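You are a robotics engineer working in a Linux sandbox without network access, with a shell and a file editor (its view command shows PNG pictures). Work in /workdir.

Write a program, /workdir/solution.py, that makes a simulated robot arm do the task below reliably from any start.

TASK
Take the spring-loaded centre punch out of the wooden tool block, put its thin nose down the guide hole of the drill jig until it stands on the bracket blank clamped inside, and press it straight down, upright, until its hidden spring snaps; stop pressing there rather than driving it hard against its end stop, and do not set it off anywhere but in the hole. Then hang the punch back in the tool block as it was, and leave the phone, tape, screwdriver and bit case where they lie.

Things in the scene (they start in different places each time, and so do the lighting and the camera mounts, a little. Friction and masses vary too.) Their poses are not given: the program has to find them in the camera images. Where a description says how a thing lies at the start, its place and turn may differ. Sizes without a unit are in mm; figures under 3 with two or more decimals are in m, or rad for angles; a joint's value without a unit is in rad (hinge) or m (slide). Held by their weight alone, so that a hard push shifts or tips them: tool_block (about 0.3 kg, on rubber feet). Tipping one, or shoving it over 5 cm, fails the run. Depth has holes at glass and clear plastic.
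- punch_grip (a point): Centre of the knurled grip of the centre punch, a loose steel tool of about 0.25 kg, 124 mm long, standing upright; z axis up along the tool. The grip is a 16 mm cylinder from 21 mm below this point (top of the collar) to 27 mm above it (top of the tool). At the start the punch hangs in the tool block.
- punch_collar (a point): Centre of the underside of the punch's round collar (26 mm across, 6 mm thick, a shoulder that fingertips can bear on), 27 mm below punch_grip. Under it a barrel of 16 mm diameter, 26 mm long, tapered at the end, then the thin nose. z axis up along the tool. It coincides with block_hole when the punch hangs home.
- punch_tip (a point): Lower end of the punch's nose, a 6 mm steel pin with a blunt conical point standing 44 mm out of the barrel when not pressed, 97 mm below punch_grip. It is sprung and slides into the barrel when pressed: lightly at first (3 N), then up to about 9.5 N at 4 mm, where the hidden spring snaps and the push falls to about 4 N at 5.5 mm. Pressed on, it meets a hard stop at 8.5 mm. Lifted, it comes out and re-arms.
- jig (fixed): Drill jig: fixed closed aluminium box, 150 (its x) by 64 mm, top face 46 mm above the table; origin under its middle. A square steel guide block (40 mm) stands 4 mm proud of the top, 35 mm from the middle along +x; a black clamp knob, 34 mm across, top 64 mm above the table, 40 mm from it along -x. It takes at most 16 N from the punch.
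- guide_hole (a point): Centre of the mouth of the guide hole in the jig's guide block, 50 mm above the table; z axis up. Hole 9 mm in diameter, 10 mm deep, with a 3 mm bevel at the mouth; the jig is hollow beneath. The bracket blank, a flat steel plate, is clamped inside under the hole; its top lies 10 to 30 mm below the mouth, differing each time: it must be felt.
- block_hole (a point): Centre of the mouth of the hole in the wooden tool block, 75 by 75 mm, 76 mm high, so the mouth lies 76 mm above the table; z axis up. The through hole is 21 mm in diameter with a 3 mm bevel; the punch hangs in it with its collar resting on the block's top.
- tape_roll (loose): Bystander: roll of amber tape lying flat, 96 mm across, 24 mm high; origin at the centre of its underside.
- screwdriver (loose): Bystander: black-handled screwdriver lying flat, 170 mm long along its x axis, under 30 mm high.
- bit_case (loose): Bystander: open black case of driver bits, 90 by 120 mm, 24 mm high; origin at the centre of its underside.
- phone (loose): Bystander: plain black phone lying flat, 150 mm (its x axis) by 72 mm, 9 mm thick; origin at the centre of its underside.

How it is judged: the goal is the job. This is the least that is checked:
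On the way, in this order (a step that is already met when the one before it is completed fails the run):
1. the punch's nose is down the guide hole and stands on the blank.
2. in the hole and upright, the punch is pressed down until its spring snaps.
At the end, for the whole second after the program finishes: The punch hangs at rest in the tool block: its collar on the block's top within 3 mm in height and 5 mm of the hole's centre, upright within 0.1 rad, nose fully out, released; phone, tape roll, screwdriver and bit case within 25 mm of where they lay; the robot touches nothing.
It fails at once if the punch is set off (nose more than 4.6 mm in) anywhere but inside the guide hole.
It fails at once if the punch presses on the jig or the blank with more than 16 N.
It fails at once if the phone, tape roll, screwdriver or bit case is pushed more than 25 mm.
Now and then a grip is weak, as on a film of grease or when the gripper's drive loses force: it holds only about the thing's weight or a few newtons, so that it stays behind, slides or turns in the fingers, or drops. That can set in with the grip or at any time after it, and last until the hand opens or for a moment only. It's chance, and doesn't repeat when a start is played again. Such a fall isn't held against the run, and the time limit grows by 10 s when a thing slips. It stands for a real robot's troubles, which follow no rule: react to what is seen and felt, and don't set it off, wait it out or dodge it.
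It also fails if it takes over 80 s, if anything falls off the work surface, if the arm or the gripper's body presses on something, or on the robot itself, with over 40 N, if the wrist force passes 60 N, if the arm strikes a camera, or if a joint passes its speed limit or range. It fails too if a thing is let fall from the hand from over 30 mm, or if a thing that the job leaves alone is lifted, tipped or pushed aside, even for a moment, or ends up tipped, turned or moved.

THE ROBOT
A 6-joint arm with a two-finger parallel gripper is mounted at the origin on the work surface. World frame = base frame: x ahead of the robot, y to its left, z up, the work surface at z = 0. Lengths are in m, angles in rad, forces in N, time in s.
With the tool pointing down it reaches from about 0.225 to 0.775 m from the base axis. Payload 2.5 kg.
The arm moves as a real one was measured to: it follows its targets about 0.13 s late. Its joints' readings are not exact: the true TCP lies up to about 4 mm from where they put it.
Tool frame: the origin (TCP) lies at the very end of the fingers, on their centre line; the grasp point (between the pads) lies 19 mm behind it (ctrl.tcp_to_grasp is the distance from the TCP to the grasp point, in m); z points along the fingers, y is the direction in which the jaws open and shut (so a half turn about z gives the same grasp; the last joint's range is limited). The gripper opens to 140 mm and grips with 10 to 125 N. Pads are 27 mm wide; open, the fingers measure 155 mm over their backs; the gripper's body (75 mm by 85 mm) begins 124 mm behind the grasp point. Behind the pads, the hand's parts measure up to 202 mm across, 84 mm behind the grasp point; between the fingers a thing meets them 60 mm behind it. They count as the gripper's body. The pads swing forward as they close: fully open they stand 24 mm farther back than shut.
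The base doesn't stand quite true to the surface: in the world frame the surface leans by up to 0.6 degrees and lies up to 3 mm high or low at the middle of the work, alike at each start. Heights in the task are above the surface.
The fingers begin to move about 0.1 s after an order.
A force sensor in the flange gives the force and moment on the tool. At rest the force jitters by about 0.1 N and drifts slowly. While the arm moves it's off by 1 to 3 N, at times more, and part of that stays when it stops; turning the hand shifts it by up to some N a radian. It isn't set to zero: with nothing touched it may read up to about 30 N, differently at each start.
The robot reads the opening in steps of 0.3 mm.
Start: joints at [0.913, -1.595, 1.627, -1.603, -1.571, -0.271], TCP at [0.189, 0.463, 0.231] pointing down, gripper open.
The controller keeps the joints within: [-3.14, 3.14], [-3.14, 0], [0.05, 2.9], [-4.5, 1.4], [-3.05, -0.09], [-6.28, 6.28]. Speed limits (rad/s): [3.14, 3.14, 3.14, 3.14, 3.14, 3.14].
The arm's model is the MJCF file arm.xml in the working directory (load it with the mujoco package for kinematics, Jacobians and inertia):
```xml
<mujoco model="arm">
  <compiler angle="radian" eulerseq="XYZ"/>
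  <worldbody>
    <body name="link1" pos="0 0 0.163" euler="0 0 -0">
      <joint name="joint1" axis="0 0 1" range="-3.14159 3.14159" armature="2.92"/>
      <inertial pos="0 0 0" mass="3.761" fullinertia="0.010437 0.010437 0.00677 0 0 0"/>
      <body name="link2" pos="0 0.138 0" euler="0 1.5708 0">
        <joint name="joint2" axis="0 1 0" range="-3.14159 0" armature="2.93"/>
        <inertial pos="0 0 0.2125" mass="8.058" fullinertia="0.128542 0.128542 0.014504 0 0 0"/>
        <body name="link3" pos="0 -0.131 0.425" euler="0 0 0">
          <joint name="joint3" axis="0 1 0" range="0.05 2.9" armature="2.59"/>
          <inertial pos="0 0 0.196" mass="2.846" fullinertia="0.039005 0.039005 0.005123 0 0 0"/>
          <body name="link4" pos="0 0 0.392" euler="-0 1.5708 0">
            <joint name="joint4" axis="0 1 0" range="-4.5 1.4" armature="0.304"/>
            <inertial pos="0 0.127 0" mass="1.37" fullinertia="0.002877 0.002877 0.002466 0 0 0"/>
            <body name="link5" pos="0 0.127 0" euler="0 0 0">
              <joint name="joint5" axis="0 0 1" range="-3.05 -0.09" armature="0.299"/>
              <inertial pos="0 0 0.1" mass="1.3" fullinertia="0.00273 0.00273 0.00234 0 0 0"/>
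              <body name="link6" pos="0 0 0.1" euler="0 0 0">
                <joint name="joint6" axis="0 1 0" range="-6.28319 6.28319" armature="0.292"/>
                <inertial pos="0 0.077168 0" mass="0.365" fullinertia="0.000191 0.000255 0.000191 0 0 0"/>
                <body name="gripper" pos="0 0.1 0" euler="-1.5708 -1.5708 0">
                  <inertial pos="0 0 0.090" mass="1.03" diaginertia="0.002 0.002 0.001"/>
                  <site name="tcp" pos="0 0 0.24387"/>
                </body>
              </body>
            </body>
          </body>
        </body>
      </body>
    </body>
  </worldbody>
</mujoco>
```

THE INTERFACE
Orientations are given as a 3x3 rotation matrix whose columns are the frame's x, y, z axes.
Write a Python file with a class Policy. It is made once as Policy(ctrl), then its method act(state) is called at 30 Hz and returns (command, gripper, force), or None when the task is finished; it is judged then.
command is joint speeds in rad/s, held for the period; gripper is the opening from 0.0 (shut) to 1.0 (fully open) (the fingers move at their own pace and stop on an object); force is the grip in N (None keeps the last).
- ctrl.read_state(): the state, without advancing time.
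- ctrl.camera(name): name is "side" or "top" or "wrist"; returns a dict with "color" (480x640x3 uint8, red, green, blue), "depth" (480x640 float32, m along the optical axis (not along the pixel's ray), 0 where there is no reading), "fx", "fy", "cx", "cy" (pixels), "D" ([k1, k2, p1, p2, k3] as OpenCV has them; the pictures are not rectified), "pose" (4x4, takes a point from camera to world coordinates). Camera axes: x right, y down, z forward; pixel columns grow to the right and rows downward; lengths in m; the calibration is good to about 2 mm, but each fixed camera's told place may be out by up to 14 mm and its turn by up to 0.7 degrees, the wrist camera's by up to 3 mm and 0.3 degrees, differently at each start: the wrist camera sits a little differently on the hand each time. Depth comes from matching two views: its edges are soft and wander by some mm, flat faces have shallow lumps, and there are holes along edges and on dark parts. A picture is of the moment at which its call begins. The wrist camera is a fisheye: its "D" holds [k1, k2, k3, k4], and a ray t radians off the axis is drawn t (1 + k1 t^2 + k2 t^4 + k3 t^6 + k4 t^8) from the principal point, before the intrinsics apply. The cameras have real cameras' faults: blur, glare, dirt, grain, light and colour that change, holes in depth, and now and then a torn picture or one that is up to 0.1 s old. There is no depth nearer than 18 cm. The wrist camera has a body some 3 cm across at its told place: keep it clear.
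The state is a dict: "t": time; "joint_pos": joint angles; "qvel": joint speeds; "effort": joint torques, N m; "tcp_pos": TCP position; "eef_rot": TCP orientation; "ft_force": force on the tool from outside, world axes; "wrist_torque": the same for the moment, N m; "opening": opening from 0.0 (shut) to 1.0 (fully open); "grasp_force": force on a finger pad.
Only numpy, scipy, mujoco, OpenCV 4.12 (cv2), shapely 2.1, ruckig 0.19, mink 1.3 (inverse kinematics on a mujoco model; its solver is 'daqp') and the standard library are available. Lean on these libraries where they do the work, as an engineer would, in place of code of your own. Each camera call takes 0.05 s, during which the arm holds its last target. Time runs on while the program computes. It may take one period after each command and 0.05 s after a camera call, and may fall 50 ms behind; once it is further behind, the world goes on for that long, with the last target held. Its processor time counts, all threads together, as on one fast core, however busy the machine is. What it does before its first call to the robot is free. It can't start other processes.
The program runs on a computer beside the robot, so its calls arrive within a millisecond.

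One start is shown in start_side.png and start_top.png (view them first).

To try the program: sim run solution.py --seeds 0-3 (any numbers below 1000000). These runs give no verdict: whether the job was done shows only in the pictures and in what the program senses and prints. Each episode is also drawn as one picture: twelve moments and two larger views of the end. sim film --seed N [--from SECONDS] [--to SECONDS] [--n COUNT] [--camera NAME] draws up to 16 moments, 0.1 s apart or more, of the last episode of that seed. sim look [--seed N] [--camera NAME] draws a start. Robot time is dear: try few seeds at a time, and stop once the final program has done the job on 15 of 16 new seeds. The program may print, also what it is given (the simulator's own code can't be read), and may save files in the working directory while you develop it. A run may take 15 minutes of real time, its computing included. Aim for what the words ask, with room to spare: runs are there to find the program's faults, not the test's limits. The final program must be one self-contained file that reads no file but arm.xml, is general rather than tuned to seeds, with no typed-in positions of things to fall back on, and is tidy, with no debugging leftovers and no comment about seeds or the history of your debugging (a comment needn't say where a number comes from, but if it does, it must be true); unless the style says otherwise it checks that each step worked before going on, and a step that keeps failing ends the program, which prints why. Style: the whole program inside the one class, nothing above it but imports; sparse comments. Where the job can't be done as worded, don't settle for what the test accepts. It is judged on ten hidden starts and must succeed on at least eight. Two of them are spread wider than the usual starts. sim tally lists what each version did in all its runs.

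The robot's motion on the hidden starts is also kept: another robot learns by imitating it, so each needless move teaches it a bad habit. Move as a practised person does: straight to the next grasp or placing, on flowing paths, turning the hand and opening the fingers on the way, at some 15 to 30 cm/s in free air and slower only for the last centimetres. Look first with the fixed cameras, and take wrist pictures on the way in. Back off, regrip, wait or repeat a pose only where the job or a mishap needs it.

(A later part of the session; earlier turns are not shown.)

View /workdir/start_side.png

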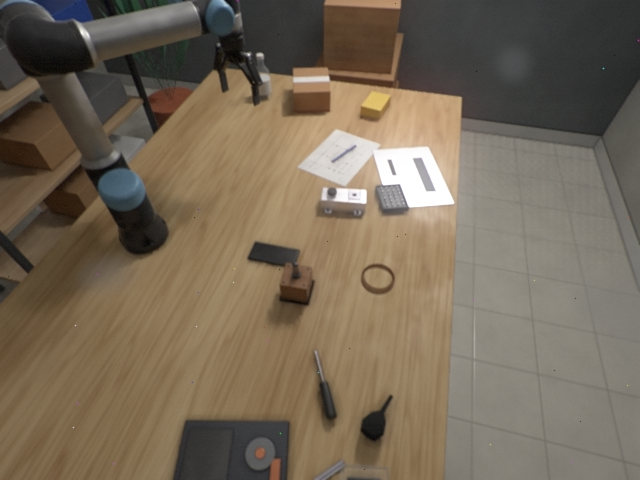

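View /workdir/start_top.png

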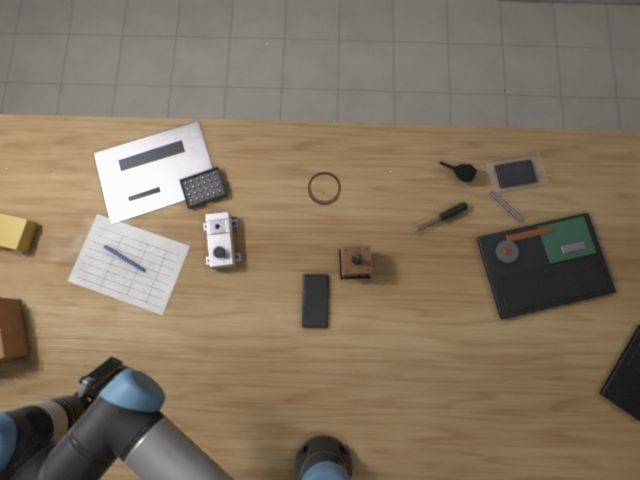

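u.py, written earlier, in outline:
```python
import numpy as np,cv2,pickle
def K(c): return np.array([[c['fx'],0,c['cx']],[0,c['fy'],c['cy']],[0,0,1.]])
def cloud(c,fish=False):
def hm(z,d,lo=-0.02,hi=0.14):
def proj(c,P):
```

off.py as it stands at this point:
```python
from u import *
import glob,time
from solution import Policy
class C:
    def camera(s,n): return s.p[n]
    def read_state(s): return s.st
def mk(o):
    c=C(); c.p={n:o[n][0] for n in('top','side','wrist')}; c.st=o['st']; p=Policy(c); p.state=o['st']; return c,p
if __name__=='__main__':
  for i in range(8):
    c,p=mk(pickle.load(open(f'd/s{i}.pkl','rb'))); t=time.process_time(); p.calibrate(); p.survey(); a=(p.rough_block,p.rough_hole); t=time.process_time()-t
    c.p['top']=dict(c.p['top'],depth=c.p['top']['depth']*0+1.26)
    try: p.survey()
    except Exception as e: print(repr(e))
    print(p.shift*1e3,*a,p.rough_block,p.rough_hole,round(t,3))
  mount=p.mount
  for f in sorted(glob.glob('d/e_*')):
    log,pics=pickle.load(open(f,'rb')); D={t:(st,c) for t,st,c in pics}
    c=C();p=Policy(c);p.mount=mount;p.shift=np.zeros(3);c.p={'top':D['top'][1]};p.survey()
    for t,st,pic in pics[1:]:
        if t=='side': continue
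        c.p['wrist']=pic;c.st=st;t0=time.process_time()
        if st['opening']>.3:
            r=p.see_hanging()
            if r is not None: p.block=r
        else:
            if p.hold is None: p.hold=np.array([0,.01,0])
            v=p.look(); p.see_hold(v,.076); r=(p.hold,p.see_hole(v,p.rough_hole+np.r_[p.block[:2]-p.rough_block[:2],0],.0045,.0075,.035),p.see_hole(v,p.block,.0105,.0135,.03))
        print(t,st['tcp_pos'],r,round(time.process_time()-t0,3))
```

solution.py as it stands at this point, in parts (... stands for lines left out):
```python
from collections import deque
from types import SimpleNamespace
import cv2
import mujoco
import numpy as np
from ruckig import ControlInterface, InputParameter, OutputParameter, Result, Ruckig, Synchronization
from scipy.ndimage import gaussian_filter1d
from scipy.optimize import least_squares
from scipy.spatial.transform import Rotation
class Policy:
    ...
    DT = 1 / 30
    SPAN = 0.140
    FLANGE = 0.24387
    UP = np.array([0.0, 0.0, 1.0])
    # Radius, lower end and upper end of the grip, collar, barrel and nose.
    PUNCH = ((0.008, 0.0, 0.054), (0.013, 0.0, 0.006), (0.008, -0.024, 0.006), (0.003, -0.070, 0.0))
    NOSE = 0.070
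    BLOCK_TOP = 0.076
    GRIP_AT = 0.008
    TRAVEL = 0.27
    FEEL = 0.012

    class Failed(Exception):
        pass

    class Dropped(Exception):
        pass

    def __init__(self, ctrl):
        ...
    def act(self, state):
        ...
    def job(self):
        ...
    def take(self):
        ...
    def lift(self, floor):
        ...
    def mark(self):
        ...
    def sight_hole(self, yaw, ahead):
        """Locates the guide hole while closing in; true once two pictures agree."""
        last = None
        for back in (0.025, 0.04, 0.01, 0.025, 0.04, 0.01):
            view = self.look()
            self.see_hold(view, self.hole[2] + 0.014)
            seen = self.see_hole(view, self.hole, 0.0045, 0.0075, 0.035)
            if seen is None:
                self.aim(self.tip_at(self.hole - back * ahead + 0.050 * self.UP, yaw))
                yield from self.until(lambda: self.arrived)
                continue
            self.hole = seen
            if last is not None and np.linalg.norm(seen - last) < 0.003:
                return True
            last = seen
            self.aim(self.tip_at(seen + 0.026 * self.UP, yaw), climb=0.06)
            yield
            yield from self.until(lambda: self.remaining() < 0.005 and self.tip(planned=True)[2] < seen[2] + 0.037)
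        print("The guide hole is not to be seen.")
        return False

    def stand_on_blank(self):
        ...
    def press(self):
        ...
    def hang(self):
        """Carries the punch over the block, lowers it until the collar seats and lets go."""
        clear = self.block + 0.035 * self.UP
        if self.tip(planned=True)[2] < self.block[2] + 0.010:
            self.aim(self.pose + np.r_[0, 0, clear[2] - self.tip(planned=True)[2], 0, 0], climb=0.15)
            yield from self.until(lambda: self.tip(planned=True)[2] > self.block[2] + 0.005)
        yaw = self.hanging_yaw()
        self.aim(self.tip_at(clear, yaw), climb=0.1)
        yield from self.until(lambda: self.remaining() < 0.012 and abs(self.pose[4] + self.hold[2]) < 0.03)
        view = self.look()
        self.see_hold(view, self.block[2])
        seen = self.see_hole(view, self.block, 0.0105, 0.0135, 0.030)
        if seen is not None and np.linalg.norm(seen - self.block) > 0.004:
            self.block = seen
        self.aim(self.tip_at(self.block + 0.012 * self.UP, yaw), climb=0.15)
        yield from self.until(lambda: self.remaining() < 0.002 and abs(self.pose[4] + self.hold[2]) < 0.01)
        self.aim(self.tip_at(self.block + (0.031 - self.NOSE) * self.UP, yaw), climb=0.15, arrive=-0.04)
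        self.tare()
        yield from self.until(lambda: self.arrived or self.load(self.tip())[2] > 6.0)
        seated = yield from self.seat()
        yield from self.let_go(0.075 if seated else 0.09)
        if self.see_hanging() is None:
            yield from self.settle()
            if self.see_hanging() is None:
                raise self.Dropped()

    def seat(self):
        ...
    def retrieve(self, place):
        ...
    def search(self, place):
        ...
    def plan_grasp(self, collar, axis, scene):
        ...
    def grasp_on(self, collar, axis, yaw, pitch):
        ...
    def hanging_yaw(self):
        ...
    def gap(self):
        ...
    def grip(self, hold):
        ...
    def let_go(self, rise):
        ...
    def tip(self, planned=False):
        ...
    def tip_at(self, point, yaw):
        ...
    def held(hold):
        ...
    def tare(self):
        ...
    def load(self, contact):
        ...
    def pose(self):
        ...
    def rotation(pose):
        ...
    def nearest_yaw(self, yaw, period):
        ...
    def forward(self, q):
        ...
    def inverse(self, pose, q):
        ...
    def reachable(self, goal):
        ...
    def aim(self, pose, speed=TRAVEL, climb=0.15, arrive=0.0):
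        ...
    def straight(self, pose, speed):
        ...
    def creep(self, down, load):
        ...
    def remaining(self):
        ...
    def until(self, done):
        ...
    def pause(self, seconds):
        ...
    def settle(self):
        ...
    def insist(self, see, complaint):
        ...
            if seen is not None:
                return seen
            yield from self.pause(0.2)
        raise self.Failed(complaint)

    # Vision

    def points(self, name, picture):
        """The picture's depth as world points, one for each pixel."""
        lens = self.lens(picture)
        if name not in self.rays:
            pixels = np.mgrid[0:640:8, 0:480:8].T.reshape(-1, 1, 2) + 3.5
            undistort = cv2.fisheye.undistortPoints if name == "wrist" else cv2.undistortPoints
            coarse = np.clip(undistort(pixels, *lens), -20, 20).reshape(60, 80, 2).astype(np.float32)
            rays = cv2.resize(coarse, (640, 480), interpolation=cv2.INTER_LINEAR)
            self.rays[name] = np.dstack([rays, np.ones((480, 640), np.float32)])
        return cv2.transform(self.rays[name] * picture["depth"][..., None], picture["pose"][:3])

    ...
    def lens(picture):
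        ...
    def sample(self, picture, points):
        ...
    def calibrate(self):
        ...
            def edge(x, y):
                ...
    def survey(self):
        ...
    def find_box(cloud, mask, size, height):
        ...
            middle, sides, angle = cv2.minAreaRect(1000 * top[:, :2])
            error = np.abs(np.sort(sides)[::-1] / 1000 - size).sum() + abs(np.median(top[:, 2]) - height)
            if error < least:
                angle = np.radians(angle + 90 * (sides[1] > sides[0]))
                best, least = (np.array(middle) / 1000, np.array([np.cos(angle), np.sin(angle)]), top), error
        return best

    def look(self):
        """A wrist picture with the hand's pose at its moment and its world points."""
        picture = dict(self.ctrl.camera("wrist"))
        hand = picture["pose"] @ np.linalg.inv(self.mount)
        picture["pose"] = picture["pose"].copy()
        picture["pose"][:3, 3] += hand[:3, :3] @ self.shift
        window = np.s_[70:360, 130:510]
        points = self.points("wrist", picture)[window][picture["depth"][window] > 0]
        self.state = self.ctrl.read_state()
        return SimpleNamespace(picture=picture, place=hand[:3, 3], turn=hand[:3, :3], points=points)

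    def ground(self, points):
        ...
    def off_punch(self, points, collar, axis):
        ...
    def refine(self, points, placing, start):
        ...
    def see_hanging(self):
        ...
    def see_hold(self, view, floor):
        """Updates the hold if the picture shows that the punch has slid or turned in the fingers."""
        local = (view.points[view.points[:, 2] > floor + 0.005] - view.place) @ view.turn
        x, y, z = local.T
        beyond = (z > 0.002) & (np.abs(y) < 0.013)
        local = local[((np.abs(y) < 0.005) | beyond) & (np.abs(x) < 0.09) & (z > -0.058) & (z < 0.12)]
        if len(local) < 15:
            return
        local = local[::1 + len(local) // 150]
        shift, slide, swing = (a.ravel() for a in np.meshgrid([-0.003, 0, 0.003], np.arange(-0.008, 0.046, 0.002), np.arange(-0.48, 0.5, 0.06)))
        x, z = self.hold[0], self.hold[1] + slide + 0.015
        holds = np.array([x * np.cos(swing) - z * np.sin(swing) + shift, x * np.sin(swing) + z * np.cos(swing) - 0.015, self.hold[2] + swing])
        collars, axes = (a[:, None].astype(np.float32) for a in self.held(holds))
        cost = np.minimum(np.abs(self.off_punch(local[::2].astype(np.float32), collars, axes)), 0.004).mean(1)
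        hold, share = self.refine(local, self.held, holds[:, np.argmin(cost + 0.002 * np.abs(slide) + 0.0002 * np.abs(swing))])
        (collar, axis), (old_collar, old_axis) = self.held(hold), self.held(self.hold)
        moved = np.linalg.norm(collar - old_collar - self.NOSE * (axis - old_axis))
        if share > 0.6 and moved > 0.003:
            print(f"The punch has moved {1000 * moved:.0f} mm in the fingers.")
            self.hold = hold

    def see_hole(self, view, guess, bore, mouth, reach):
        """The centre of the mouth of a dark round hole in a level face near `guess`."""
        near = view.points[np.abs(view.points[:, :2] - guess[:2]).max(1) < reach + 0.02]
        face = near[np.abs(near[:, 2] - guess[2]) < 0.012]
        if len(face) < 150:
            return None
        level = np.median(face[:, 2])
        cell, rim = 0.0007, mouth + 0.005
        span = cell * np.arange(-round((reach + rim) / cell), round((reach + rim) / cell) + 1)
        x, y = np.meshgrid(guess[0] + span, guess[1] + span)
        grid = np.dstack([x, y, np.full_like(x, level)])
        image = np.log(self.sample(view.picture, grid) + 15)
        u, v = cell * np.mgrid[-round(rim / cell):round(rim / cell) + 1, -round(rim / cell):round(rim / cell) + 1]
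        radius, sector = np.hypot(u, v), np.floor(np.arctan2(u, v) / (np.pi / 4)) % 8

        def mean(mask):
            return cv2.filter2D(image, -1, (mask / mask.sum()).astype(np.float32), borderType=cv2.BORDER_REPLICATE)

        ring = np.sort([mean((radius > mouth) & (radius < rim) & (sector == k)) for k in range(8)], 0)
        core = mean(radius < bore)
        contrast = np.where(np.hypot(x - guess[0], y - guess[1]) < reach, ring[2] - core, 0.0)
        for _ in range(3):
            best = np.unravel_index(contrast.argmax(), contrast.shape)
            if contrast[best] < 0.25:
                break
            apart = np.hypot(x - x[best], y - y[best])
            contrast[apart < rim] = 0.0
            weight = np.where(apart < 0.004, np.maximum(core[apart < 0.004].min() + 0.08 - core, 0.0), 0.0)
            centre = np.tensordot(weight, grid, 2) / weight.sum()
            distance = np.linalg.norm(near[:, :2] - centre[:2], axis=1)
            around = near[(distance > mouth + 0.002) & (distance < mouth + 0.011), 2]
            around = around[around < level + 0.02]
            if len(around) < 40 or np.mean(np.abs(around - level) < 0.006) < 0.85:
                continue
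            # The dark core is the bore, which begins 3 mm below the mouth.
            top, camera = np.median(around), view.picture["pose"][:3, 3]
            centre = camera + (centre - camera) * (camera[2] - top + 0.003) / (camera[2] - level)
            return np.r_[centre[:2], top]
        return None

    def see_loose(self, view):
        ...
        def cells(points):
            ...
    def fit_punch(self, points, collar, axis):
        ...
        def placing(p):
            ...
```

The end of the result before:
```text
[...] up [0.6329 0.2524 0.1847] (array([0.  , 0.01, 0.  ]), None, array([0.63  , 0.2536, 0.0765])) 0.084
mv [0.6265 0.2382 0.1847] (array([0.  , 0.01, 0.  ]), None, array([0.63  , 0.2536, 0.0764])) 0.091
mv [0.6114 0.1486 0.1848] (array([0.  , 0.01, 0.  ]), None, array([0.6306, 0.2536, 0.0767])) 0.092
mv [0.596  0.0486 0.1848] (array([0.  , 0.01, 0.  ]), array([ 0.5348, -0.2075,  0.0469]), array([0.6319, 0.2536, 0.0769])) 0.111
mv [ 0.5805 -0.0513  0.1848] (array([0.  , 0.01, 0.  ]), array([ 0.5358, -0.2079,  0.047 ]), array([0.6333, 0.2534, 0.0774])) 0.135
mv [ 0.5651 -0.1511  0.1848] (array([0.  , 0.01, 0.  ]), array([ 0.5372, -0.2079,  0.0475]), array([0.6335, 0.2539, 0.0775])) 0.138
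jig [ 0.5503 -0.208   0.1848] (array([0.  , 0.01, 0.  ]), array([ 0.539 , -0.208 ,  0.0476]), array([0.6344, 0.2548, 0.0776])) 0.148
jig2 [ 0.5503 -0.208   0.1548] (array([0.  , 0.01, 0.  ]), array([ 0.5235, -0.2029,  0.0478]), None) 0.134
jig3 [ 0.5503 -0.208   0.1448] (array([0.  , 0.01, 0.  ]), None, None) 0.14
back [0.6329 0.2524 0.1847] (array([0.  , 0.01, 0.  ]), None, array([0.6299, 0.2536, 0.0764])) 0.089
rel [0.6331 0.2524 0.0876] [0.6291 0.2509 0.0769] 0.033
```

```bash
cd /workdir; python - <<'E'
s=open('solution.py').read()
def rep(a,b):
    global s
    assert s.count(a)==1,a
    s=s.replace(a,b)
rep("GRIP_AT = 0.008","GRIP_AT = 0.009")
rep("def points(self, name, picture):","def points(self, name, picture, window=np.s_[:, :]):")
rep('''self.rays[name] * picture["depth"][..., None], picture["pose"][:3])''','''self.rays[name][window] * picture["depth"][window][..., None], picture["pose"][:3])''')
rep("def look(self):","def look(self, window=np.s_[170:330, 220:400]):")
rep('''        window = np.s_[70:360, 130:510]
        points = self.points("wrist", picture)[window][''','''        points = self.points("wrist", picture, window)[''')
rep('''                view = self.look()
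                found''','''                view = self.look(self.WIDE)
                found''')
rep("    FEEL = 0.012\n","    FEEL = 0.012\n    WIDE = np.s_[70:360, 130:510]\n")
rep('''        contrast = np.where(np.hypot(x - guess[0], y - guess[1]) < reach, ring[2] - core, 0.0)
''','''        lens, ray = (view.picture["pose"][:3, 3] - view.place) @ view.turn, (grid - view.picture["pose"][:3, 3]) @ view.turn
        past_fingers = lens[0] - lens[2] * ray[..., 0] / ray[..., 2] > 0.0135 + 0.0035
        contrast = np.where(past_fingers & (np.hypot(x - guess[0], y - guess[1]) < reach), ring[2] - core, 0.0)
''')
rep("cell, rim = 0.0007,","cell, rim = 0.001,")
rep("np.arange(-0.008, 0.046, 0.002), np.arange(-0.48, 0.5, 0.06)","np.arange(-0.006, 0.046, 0.003), np.arange(-0.48, 0.5, 0.08)")
open('solution.py','w').write(s)
E
cat > harness.py <<'E'

import pickle as _pk, time as _tm
_Base = Policy
class Policy(_Base):
    def __init__(s, ctrl):
        s.log=[]; s.pics=[]; s.ev=[]; s.phase='start'; s.prev=None
        class C:
            def camera(_, n):
                p=ctrl.camera(n); s.pics.append(dict(n=n,p=dict(p),t=s.state['t'],phase=s.phase,hold=None if s.hold is None else s.hold.copy(),block=getattr(s,'block',None),hole=getattr(s,'hole',None))); return p
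            def read_state(_): return ctrl.read_state()
        super().__init__(C())
    def note(s,*a):
        np.set_printoptions(precision=4,suppress=True,linewidth=200); s.ev.append((s.state['t'],)+a)
        if VERBOSE: print('%.2f'%s.state['t'],*a)
    def act(s,st):
        t0=_tm.process_time()
        try: r=super().act(st)
        except Exception:
            s.save(); raise
        if r is not None: r=tamper(s,r)
        s.log.append(dict(st=st,pose=s.pose,phase=s.phase,zero=getattr(s,'zero',np.zeros(6)).copy(),tip=None if s.hold is None else s.tip(),cmd=r,cpu=_tm.process_time()-t0))
        if r is None: s.save()
        return r
    def save(s):
        tag='%s_%d_%d'%(TAG,s.rough_block[0]*100,s.rough_block[1]*100); print('saved',tag,'shift',s.shift.round(4),'maxcpu %.3f'%max(l['cpu'] for l in s.log[1:]))
        _pk.dump(dict(log=s.log,pics=s.pics,ev=s.ev,shift=s.shift,mount=s.mount,block=s.block,hole=s.hole,rough_block=s.rough_block,rough_hole=s.rough_hole,scene=s.scene),open('d/%s.pkl'%tag,'wb'))
def _wrapg(n):
    def f(s,*a,**k):
        old=s.phase; s.phase=n; r=yield from getattr(_Base,n)(s,*a,**k); s.note(n,'->',r if n!='search' else r[:2],'' if s.hold is None else s.tip()); s.phase=old; return r
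    setattr(Policy,n,f)
def _wrap(n):
    def f(s,*a,**k):
        r=getattr(_Base,n)(s,*a,**k); s.note(n,'->',r if n!='see_hold' else s.hold); return r
    setattr(Policy,n,f)
for _n in 'take lift mark stand_on_blank press hang seat retrieve search grip let_go'.split(): _wrapg(_n)
for _n in 'see_hanging see_hole see_hold see_loose plan_grasp'.split(): _wrap(_n)
VERBOSE=True
def tamper(s,r): return r
E
cat > dev.sh <<'E'
#!/bin/bash
# usage: dev.sh TAG SEEDS [extra.py]
(cat solution.py harness.py $3; echo "TAG='$1'") > dev_$1.py
sim run dev_$1.py --seeds $2
E
chmod +x dev.sh; ./dev.sh a 0-2
```

```text
seed 0: ran (17.5 s)
  peaks (forces smoothed over 0.04 s; joint_speed as a share of its limit): {'wrist_N': 11.17, 'joint_speed': 0.17}
  printed:
    2.12 see_hanging -> [0.5811 0.1942 0.078 ]
    2.80 see_hanging -> [0.5817 0.1942 0.0784]
    3.33 grip -> True [0.5817 0.1944 0.0086]
    4.05 see_hold -> [0.    0.009 0.   ]
    4.05 lift -> True [0.5819 0.1942 0.0892]
    4.05 take -> True [0.5819 0.1942 0.0892]
    The punch has moved 4 mm in the fingers.
    5.57 see_hold -> [ 0.0003  0.0128 -0.0169]
    5.57 see_hole -> [ 0.6764 -0.1306  0.0509]
    5.98 see_hold -> [ 0.0003  0.0128 -0.0169]
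    5.98 see_hole -> [ 0.6769 -0.131   0.0513]
    10.08 stand_on_blank -> True [ 0.6769 -0.1309  0.019 ]
    10.82 press -> True [ 0.6764 -0.1308  0.0157]
    11.60 see_hold -> [ 0.0003  0.0128 -0.0169]
    11.60 mark -> None [ 0.6761 -0.1306  0.0895]
    13.18 see_hold -> [ 0.0003  0.0128 -0.0169]
    13.18 see_hole -> [0.5821 0.1973 0.0785]
    15.05 seat -> True [0.5816 0.1942 0.008 ]
    15.82 let_go -> None 
    15.87 see_hanging -> [0.581  0.1948 0.0784]
    15.87 hang -> None 
    The punch was set off in the guide hole and hangs in its block again.
    saved a_59_19 shift [0.0021 0.     0.    ] maxcpu 0.092
seed 1: ran (17.35 s)
  peaks (forces smoothed over 0.04 s; joint_speed as a share of its limit): {'wrist_N': 10.61, 'joint_speed': 0.2}
  printed:
    2.85 see_hanging -> [ 0.6027 -0.1092  0.0748]
    3.57 see_hanging -> [ 0.6024 -0.1086  0.0753]
    4.10 grip -> True [ 0.6024 -0.1086  0.0055]
    4.82 see_hold -> [0.    0.009 0.   ]
    4.82 lift -> True [ 0.6026 -0.1087  0.086 ]
    4.82 take -> True [ 0.6026 -0.1087  0.086 ]
    6.40 see_hold -> [0.    0.009 0.   ]
    6.40 see_hole -> None
    6.88 see_hold -> [0.    0.009 0.   ]
    6.88 see_hole -> [0.4307 0.2069 0.049 ]
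    7.37 see_hold -> [0.    0.009 0.   ]
    7.37 see_hole -> [0.4302 0.2079 0.0489]
    10.13 stand_on_blank -> True [0.4301 0.2077 0.0324]
    10.77 press -> True [0.4297 0.2076 0.0294]
    11.45 see_hold -> [0.    0.009 0.   ]
    11.45 mark -> None [0.4293 0.2075 0.0883]
    13.10 see_hold -> [0.    0.009 0.   ]
    13.10 see_hole -> [ 0.6052 -0.1076  0.0748]
    14.90 seat -> True [ 0.6023 -0.1085  0.0055]
    15.67 let_go -> None 
    15.72 see_hanging -> [ 0.6025 -0.1087  0.0753]
    15.72 hang -> None 
    The punch was set off in the guide hole and hangs in its block again.
    saved a_59_-8 shift [0.0013 0.0028 0.    ] maxcpu 0.084
seed 2: ran (18.05 s)
  peaks (forces smoothed over 0.04 s; joint_speed as a share of its limit): {'wrist_N': 8.13, 'joint_speed': 0.18}
  printed:
    2.22 see_hanging -> [0.6318 0.2522 0.0764]
    2.93 see_hanging -> [0.6312 0.2527 0.0768]
    3.43 grip -> True [0.6314 0.2527 0.007 ]
    4.15 see_hold -> [0.    0.009 0.   ]
    4.15 lift -> True [0.6315 0.2528 0.0875]
    4.15 take -> True [0.6315 0.2528 0.0875]
    6.17 see_hold -> [0.    0.009 0.   ]
    6.17 see_hole -> None
    The punch has moved 4 mm in the fingers.
    6.68 see_hold -> [ 0.0011  0.0104 -0.032 ]
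    6.68 see_hole -> [ 0.5408 -0.2082  0.0478]
    7.17 see_hold -> [ 0.0011  0.0104 -0.032 ]
    7.17 see_hole -> [ 0.5408 -0.208   0.0475]
    10.27 stand_on_blank -> True [ 0.5407 -0.2079  0.0272]
    10.90 press -> True [ 0.5403 -0.2078  0.0243]
    11.58 see_hold -> [ 0.0011  0.0104 -0.032 ]
    11.58 mark -> None [ 0.54   -0.2075  0.0835]
    13.67 see_hold -> [ 0.0011  0.0104 -0.032 ]
    13.67 see_hole -> [0.6325 0.2548 0.0763]
    15.60 seat -> True [0.6312 0.2527 0.0056]
    16.37 let_go -> None 
    16.42 see_hanging -> [0.6304 0.2526 0.0766]
    16.42 hang -> None 
    The punch was set off in the guide hole and hangs in its block again.
    saved a_64_25 shift [0.0025 0.0001 0.    ] maxcpu 0.091
seed 0 drawn, picture: /workdir/pics/film_14_0.png
seed 1 drawn, picture: /workdir/pics/film_14_1.png
seed 2 drawn, picture: /workdir/pics/film_14_2.png
3 run
```

```bash
cd /workdir; cat > pl.py <<'E'
from u import *
import sys,glob
out=[]
for f in sorted(glob.glob('d/%s*.pkl'%sys.argv[1])):
    D=pickle.load(open(f,'rb')); row=[]
    for ph in (('stand_on_blank','press'),('seat',)):
        I=[i for i,l in enumerate(D['log']) if l['phase'] in ph]
        if not I: row.append(np.zeros((460,900,3),'u1')); continue
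        L=D['log'][I[0]-8:I[-1]+14]; t=[l['st']['t'] for l in L]; z0=D['log'][I[-1]]['zero']
        W=np.array([np.r_[l['st']['ft_force'],l['st']['wrist_torque']]-z0 for l in L]); p=np.array([l['st']['tcp_pos'] for l in L]); p=(p-p[p[:,2].argmin()])*1e3
        row.append(plot(t,[np.c_[-W[:,4]/.32,W[:,3]/.32,W[:,2]],np.clip(p,-2,12)],w=900,h=230,names=[f,'']))
    out.append(np.hstack(row))
cv2.imwrite('m.png',np.vstack(out))
E
python pl.py a_
```

View /workdir/m.png

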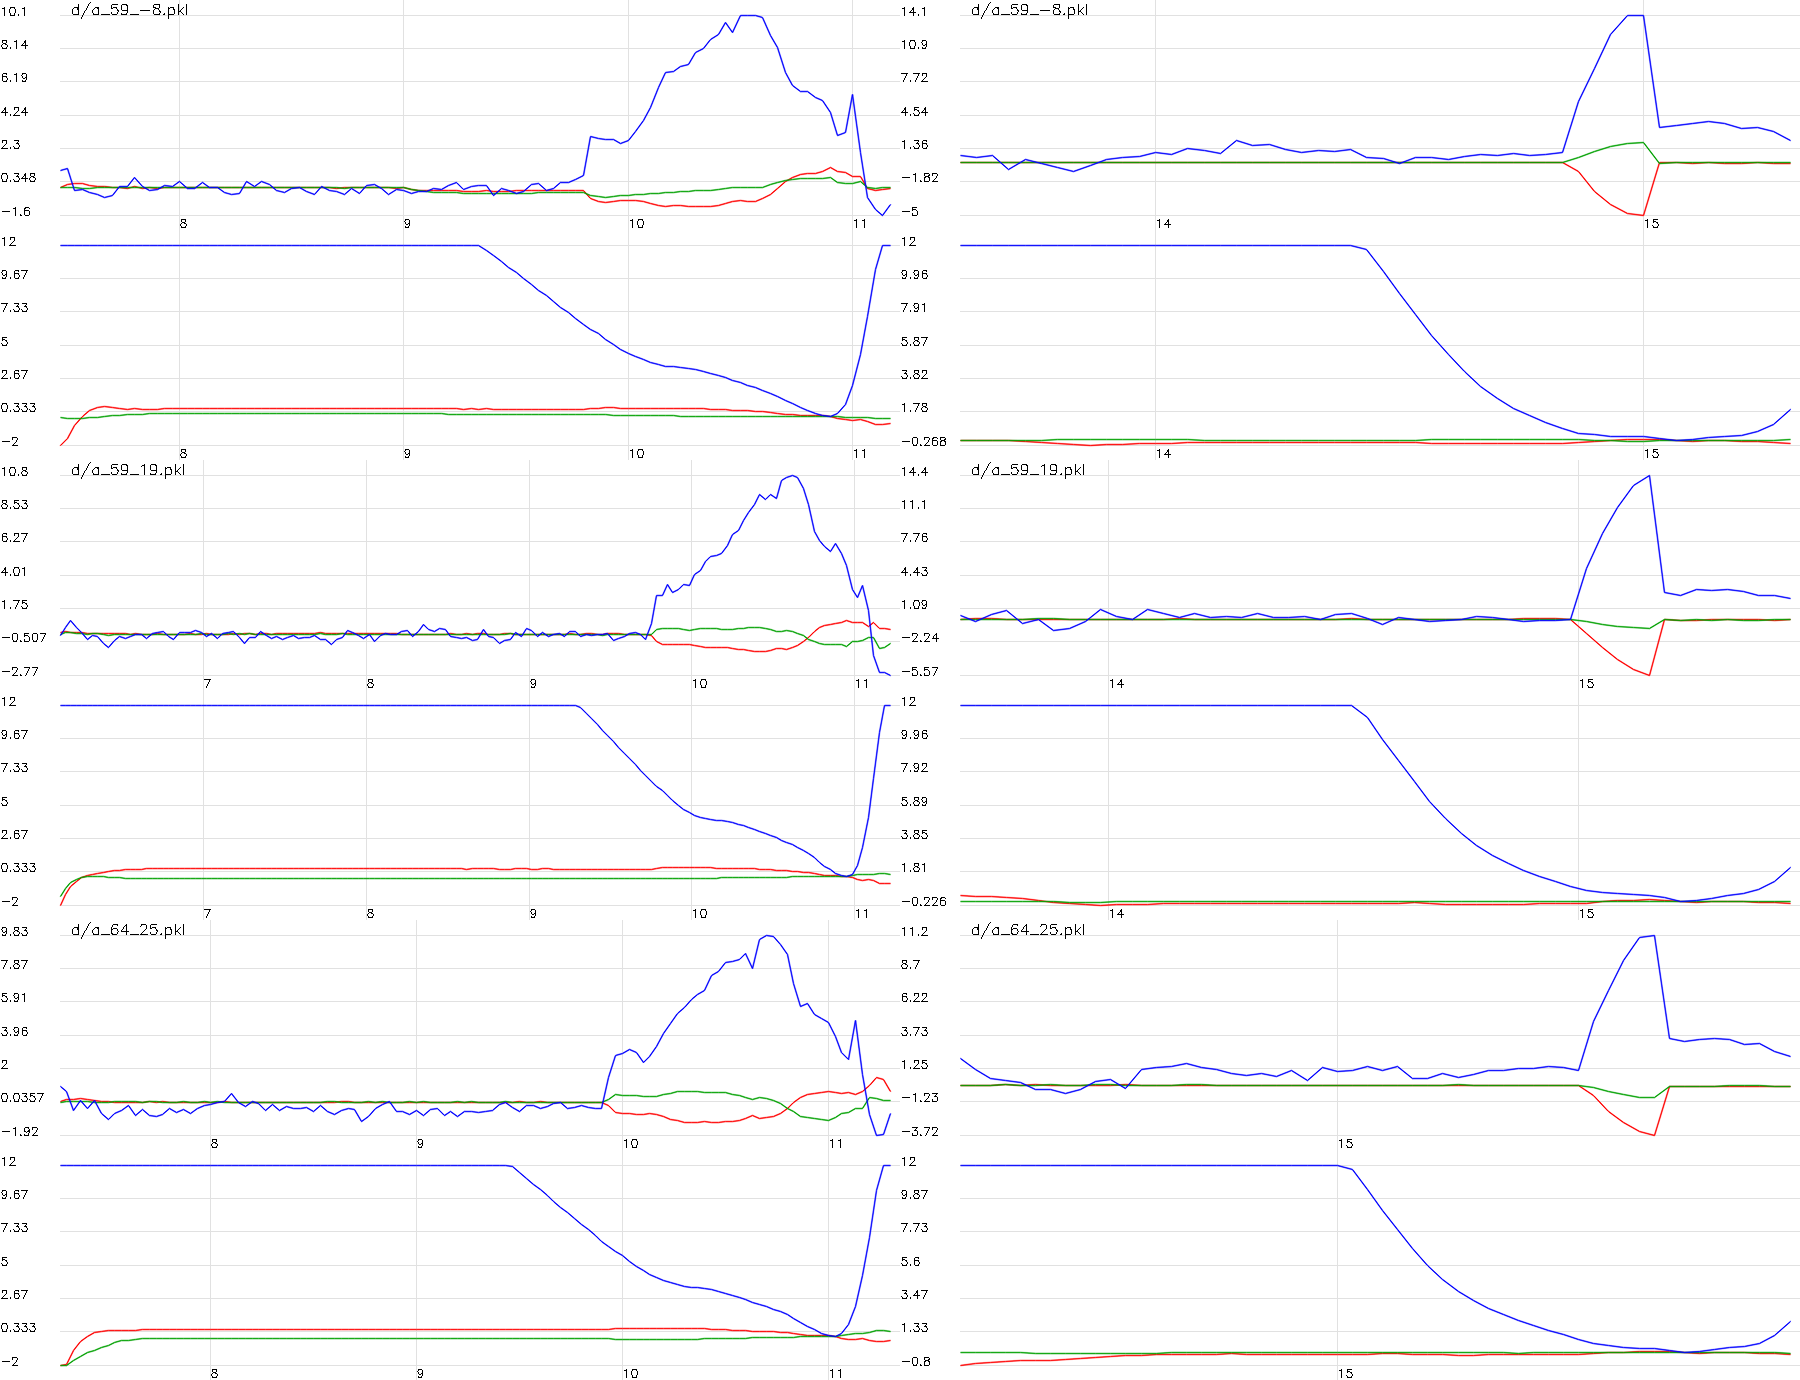

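```bash
cd /workdir; cat > hv.py <<'E'
from u import *
from off import C
from solution import Policy
import sys,glob
def load(f):
    D=pickle.load(open(f,'rb')); c=C(); p=Policy(c); p.mount=D['mount']; p.shift=D['shift']; p.block=D['block']; p.hole=D['hole']; p.scene=D['scene']; p.rough_block=D['rough_block']; c.st=D['log'][0]['st']; return D,c,p
if __name__=='__main__':
  rows=[]
  for f in sorted(glob.glob('d/%s*.pkl'%sys.argv[1])):
    D,c,p=load(f); r=[]
    for P in D['pics']:
        if P['hold'] is None or len(r)>=6: continue
        c.p={'wrist':P['p']}; v=p.look(); W=(v.points-v.place)@v.turn; k=((abs(W[:,1])<.005)|((W[:,2]>.002)&(abs(W[:,1])<.013)))&(abs(W[:,0])<.04)&(W[:,2]<.1)
        im=np.full((640,320,3),255,'u1')
        for z in np.arange(-.06,.1,.01): cv2.line(im,(0,round((z+.06)*4000)),(320,round((z+.06)*4000)),(220,)*3)
        for x in(-.008,0,.008,.013): cv2.line(im,(int((x+.04)*4000),0),(int((x+.04)*4000),640),(220,)*3)
        im[:195,:105]=cv2.resize((255*(P['p']['color'][235:300,280:315,::-1]/255)**.6).astype('u1'),None,fx=3,fy=3,interpolation=cv2.INTER_CUBIC)
        for q in W[k]: cv2.circle(im,(int((q[0]+.04)*4000),int((q[2]+.06)*4000)),2,(255,0,0) if q[1]>0 else (0,0,255),-1)
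        cv2.putText(im,'%.1f'%P['t'],(250,20),0,.6,(0,0,0)); r.append(im)
    r+=[im*0]*(6-len(r)); rows.append(np.hstack(r))
    L=[l for l in D['log'] if l['phase'] in('stand_on_blank','press')]; i=D['log'].index(L[-1]) if 0 else max(j for j,l in enumerate(D['log']) if l['phase']=='press')
    L=D['log'][i-36:i+9]; print(f,[(round((L[0]['st']['tcp_pos'][2]-l['st']['tcp_pos'][2])*1e3,1).item(),round(l['st']['ft_force'][2]-l['zero'][2],1).item()) for l in L])
    print(' grip',[round(l['st']['grasp_force']) for l in D['log'] if l['tip'] is not None][::3][:45])
  cv2.imwrite('m.png',np.vstack(rows))
E
python hv.py a_
```

View /workdir/m.png

```text
d/a_59_-8.pkl [(0.0, -0.2), (0.4, 0.2), (0.8, 0.2), (1.2, -0.2), (1.6, -0.0), (2.0, 0.3), (2.4, 0.3), (2.8, 0.5), (3.2, 0.7), (3.5, 3.0), (3.9, 2.9), (4.2, 2.8), (4.6, 2.8), (4.9, 2.6), (5.2, 2.8), (5.5, 3.3), (5.7, 3.9), (5.8, 4.7), (6.0, 5.8), (6.1, 6.7), (6.2, 6.8), (6.2, 7.1), (6.3, 7.2), (6.4, 7.9), (6.5, 8.1), (6.6, 8.7), (6.8, 8.9), (6.9, 9.6), (7.1, 9.1), (7.3, 10.0), (7.5, 10.1), (7.6, 10.1), (7.8, 10.0), (8.0, 8.9), (8.2, 8.2), (8.5, 6.7), (8.8, 6.0), (9.0, 5.6), (9.2, 5.6), (9.4, 5.3), (9.6, 5.1), (9.6, 4.4), (9.5, 3.0), (8.8, 3.2), (7.5, 5.4)]
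 grip [50, 50, 49, 49, 49, 49, 49, 49, 49, 49, 49, 49, 49, 49, 49, 49, 49, 49, 49, 49, 49, 49, 49, 49, 49, 49, 49, 49, 49, 49, 49, 49, 49, 49, 49, 49, 49, 49, 49, 49, 49, 49, 49, 49, 49]
d/a_59_19.pkl [(0.0, -0.1), (0.4, 0.0), (0.8, 0.1), (1.2, -0.0), (1.6, -0.3), (2.0, 0.8), (2.3, 2.6), (2.6, 2.6), (2.9, 3.4), (3.3, 2.8), (3.6, 3.1), (3.9, 3.4), (4.2, 3.3), (4.4, 4.0), (4.5, 4.3), (4.6, 4.9), (4.6, 5.3), (4.7, 5.3), (4.7, 5.5), (4.8, 6.0), (4.9, 6.7), (5.0, 7.0), (5.1, 7.7), (5.2, 8.3), (5.3, 8.8), (5.5, 9.4), (5.6, 9.1), (5.8, 9.4), (5.9, 9.2), (6.1, 10.4), (6.3, 10.6), (6.4, 10.8), (6.6, 10.6), (6.8, 9.9), (7.0, 8.8), (7.3, 6.9), (7.7, 6.3), (7.9, 5.9), (8.2, 5.6), (8.4, 6.1), (8.6, 5.5), (8.6, 4.7), (8.5, 3.0), (7.9, 2.5), (6.6, 3.3)]
 grip [50, 50, 49, 49, 49, 49, 49, 20, 53, 53, 53, 53, 53, 53, 53, 54, 54, 54, 54, 54, 54, 54, 54, 54, 54, 54, 54, 54, 54, 54, 54, 54, 54, 54, 54, 54, 54, 54, 54, 54, 54, 54, 54, 54, 54]
d/a_64_25.pkl [(0.0, -0.1), (0.4, -0.0), (0.8, -0.4), (1.2, -0.3), (1.6, -0.2), (2.0, -0.3), (2.4, -0.3), (2.8, -0.4), (3.2, 1.5), (3.5, 2.7), (3.8, 2.9), (4.2, 3.1), (4.6, 2.9), (4.9, 2.3), (5.1, 2.7), (5.3, 3.3), (5.5, 4.1), (5.7, 4.6), (5.8, 5.2), (6.0, 5.6), (6.0, 6.0), (6.1, 6.3), (6.1, 6.6), (6.2, 7.5), (6.3, 7.7), (6.4, 8.2), (6.6, 8.3), (6.7, 8.4), (6.9, 8.7), (7.1, 7.9), (7.2, 9.6), (7.4, 9.8), (7.5, 9.8), (7.7, 9.3), (8.0, 8.7), (8.2, 7.0), (8.5, 5.6), (8.8, 5.8), (9.0, 5.2), (9.2, 4.9), (9.4, 4.7), (9.5, 3.8), (9.3, 2.9), (8.7, 2.5), (7.4, 4.8)]
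 grip [50, 50, 50, 50, 50, 50, 50, 50, 50, 50, 50, 50, 50, 50, 50, 50, 50, 50, 50, 50, 50, 50, 50, 50, 50, 50, 50, 50, 50, 50, 50, 50, 50, 50, 50, 49, 49, 49, 49, 49, 49, 49, 49, 49, 49]
```

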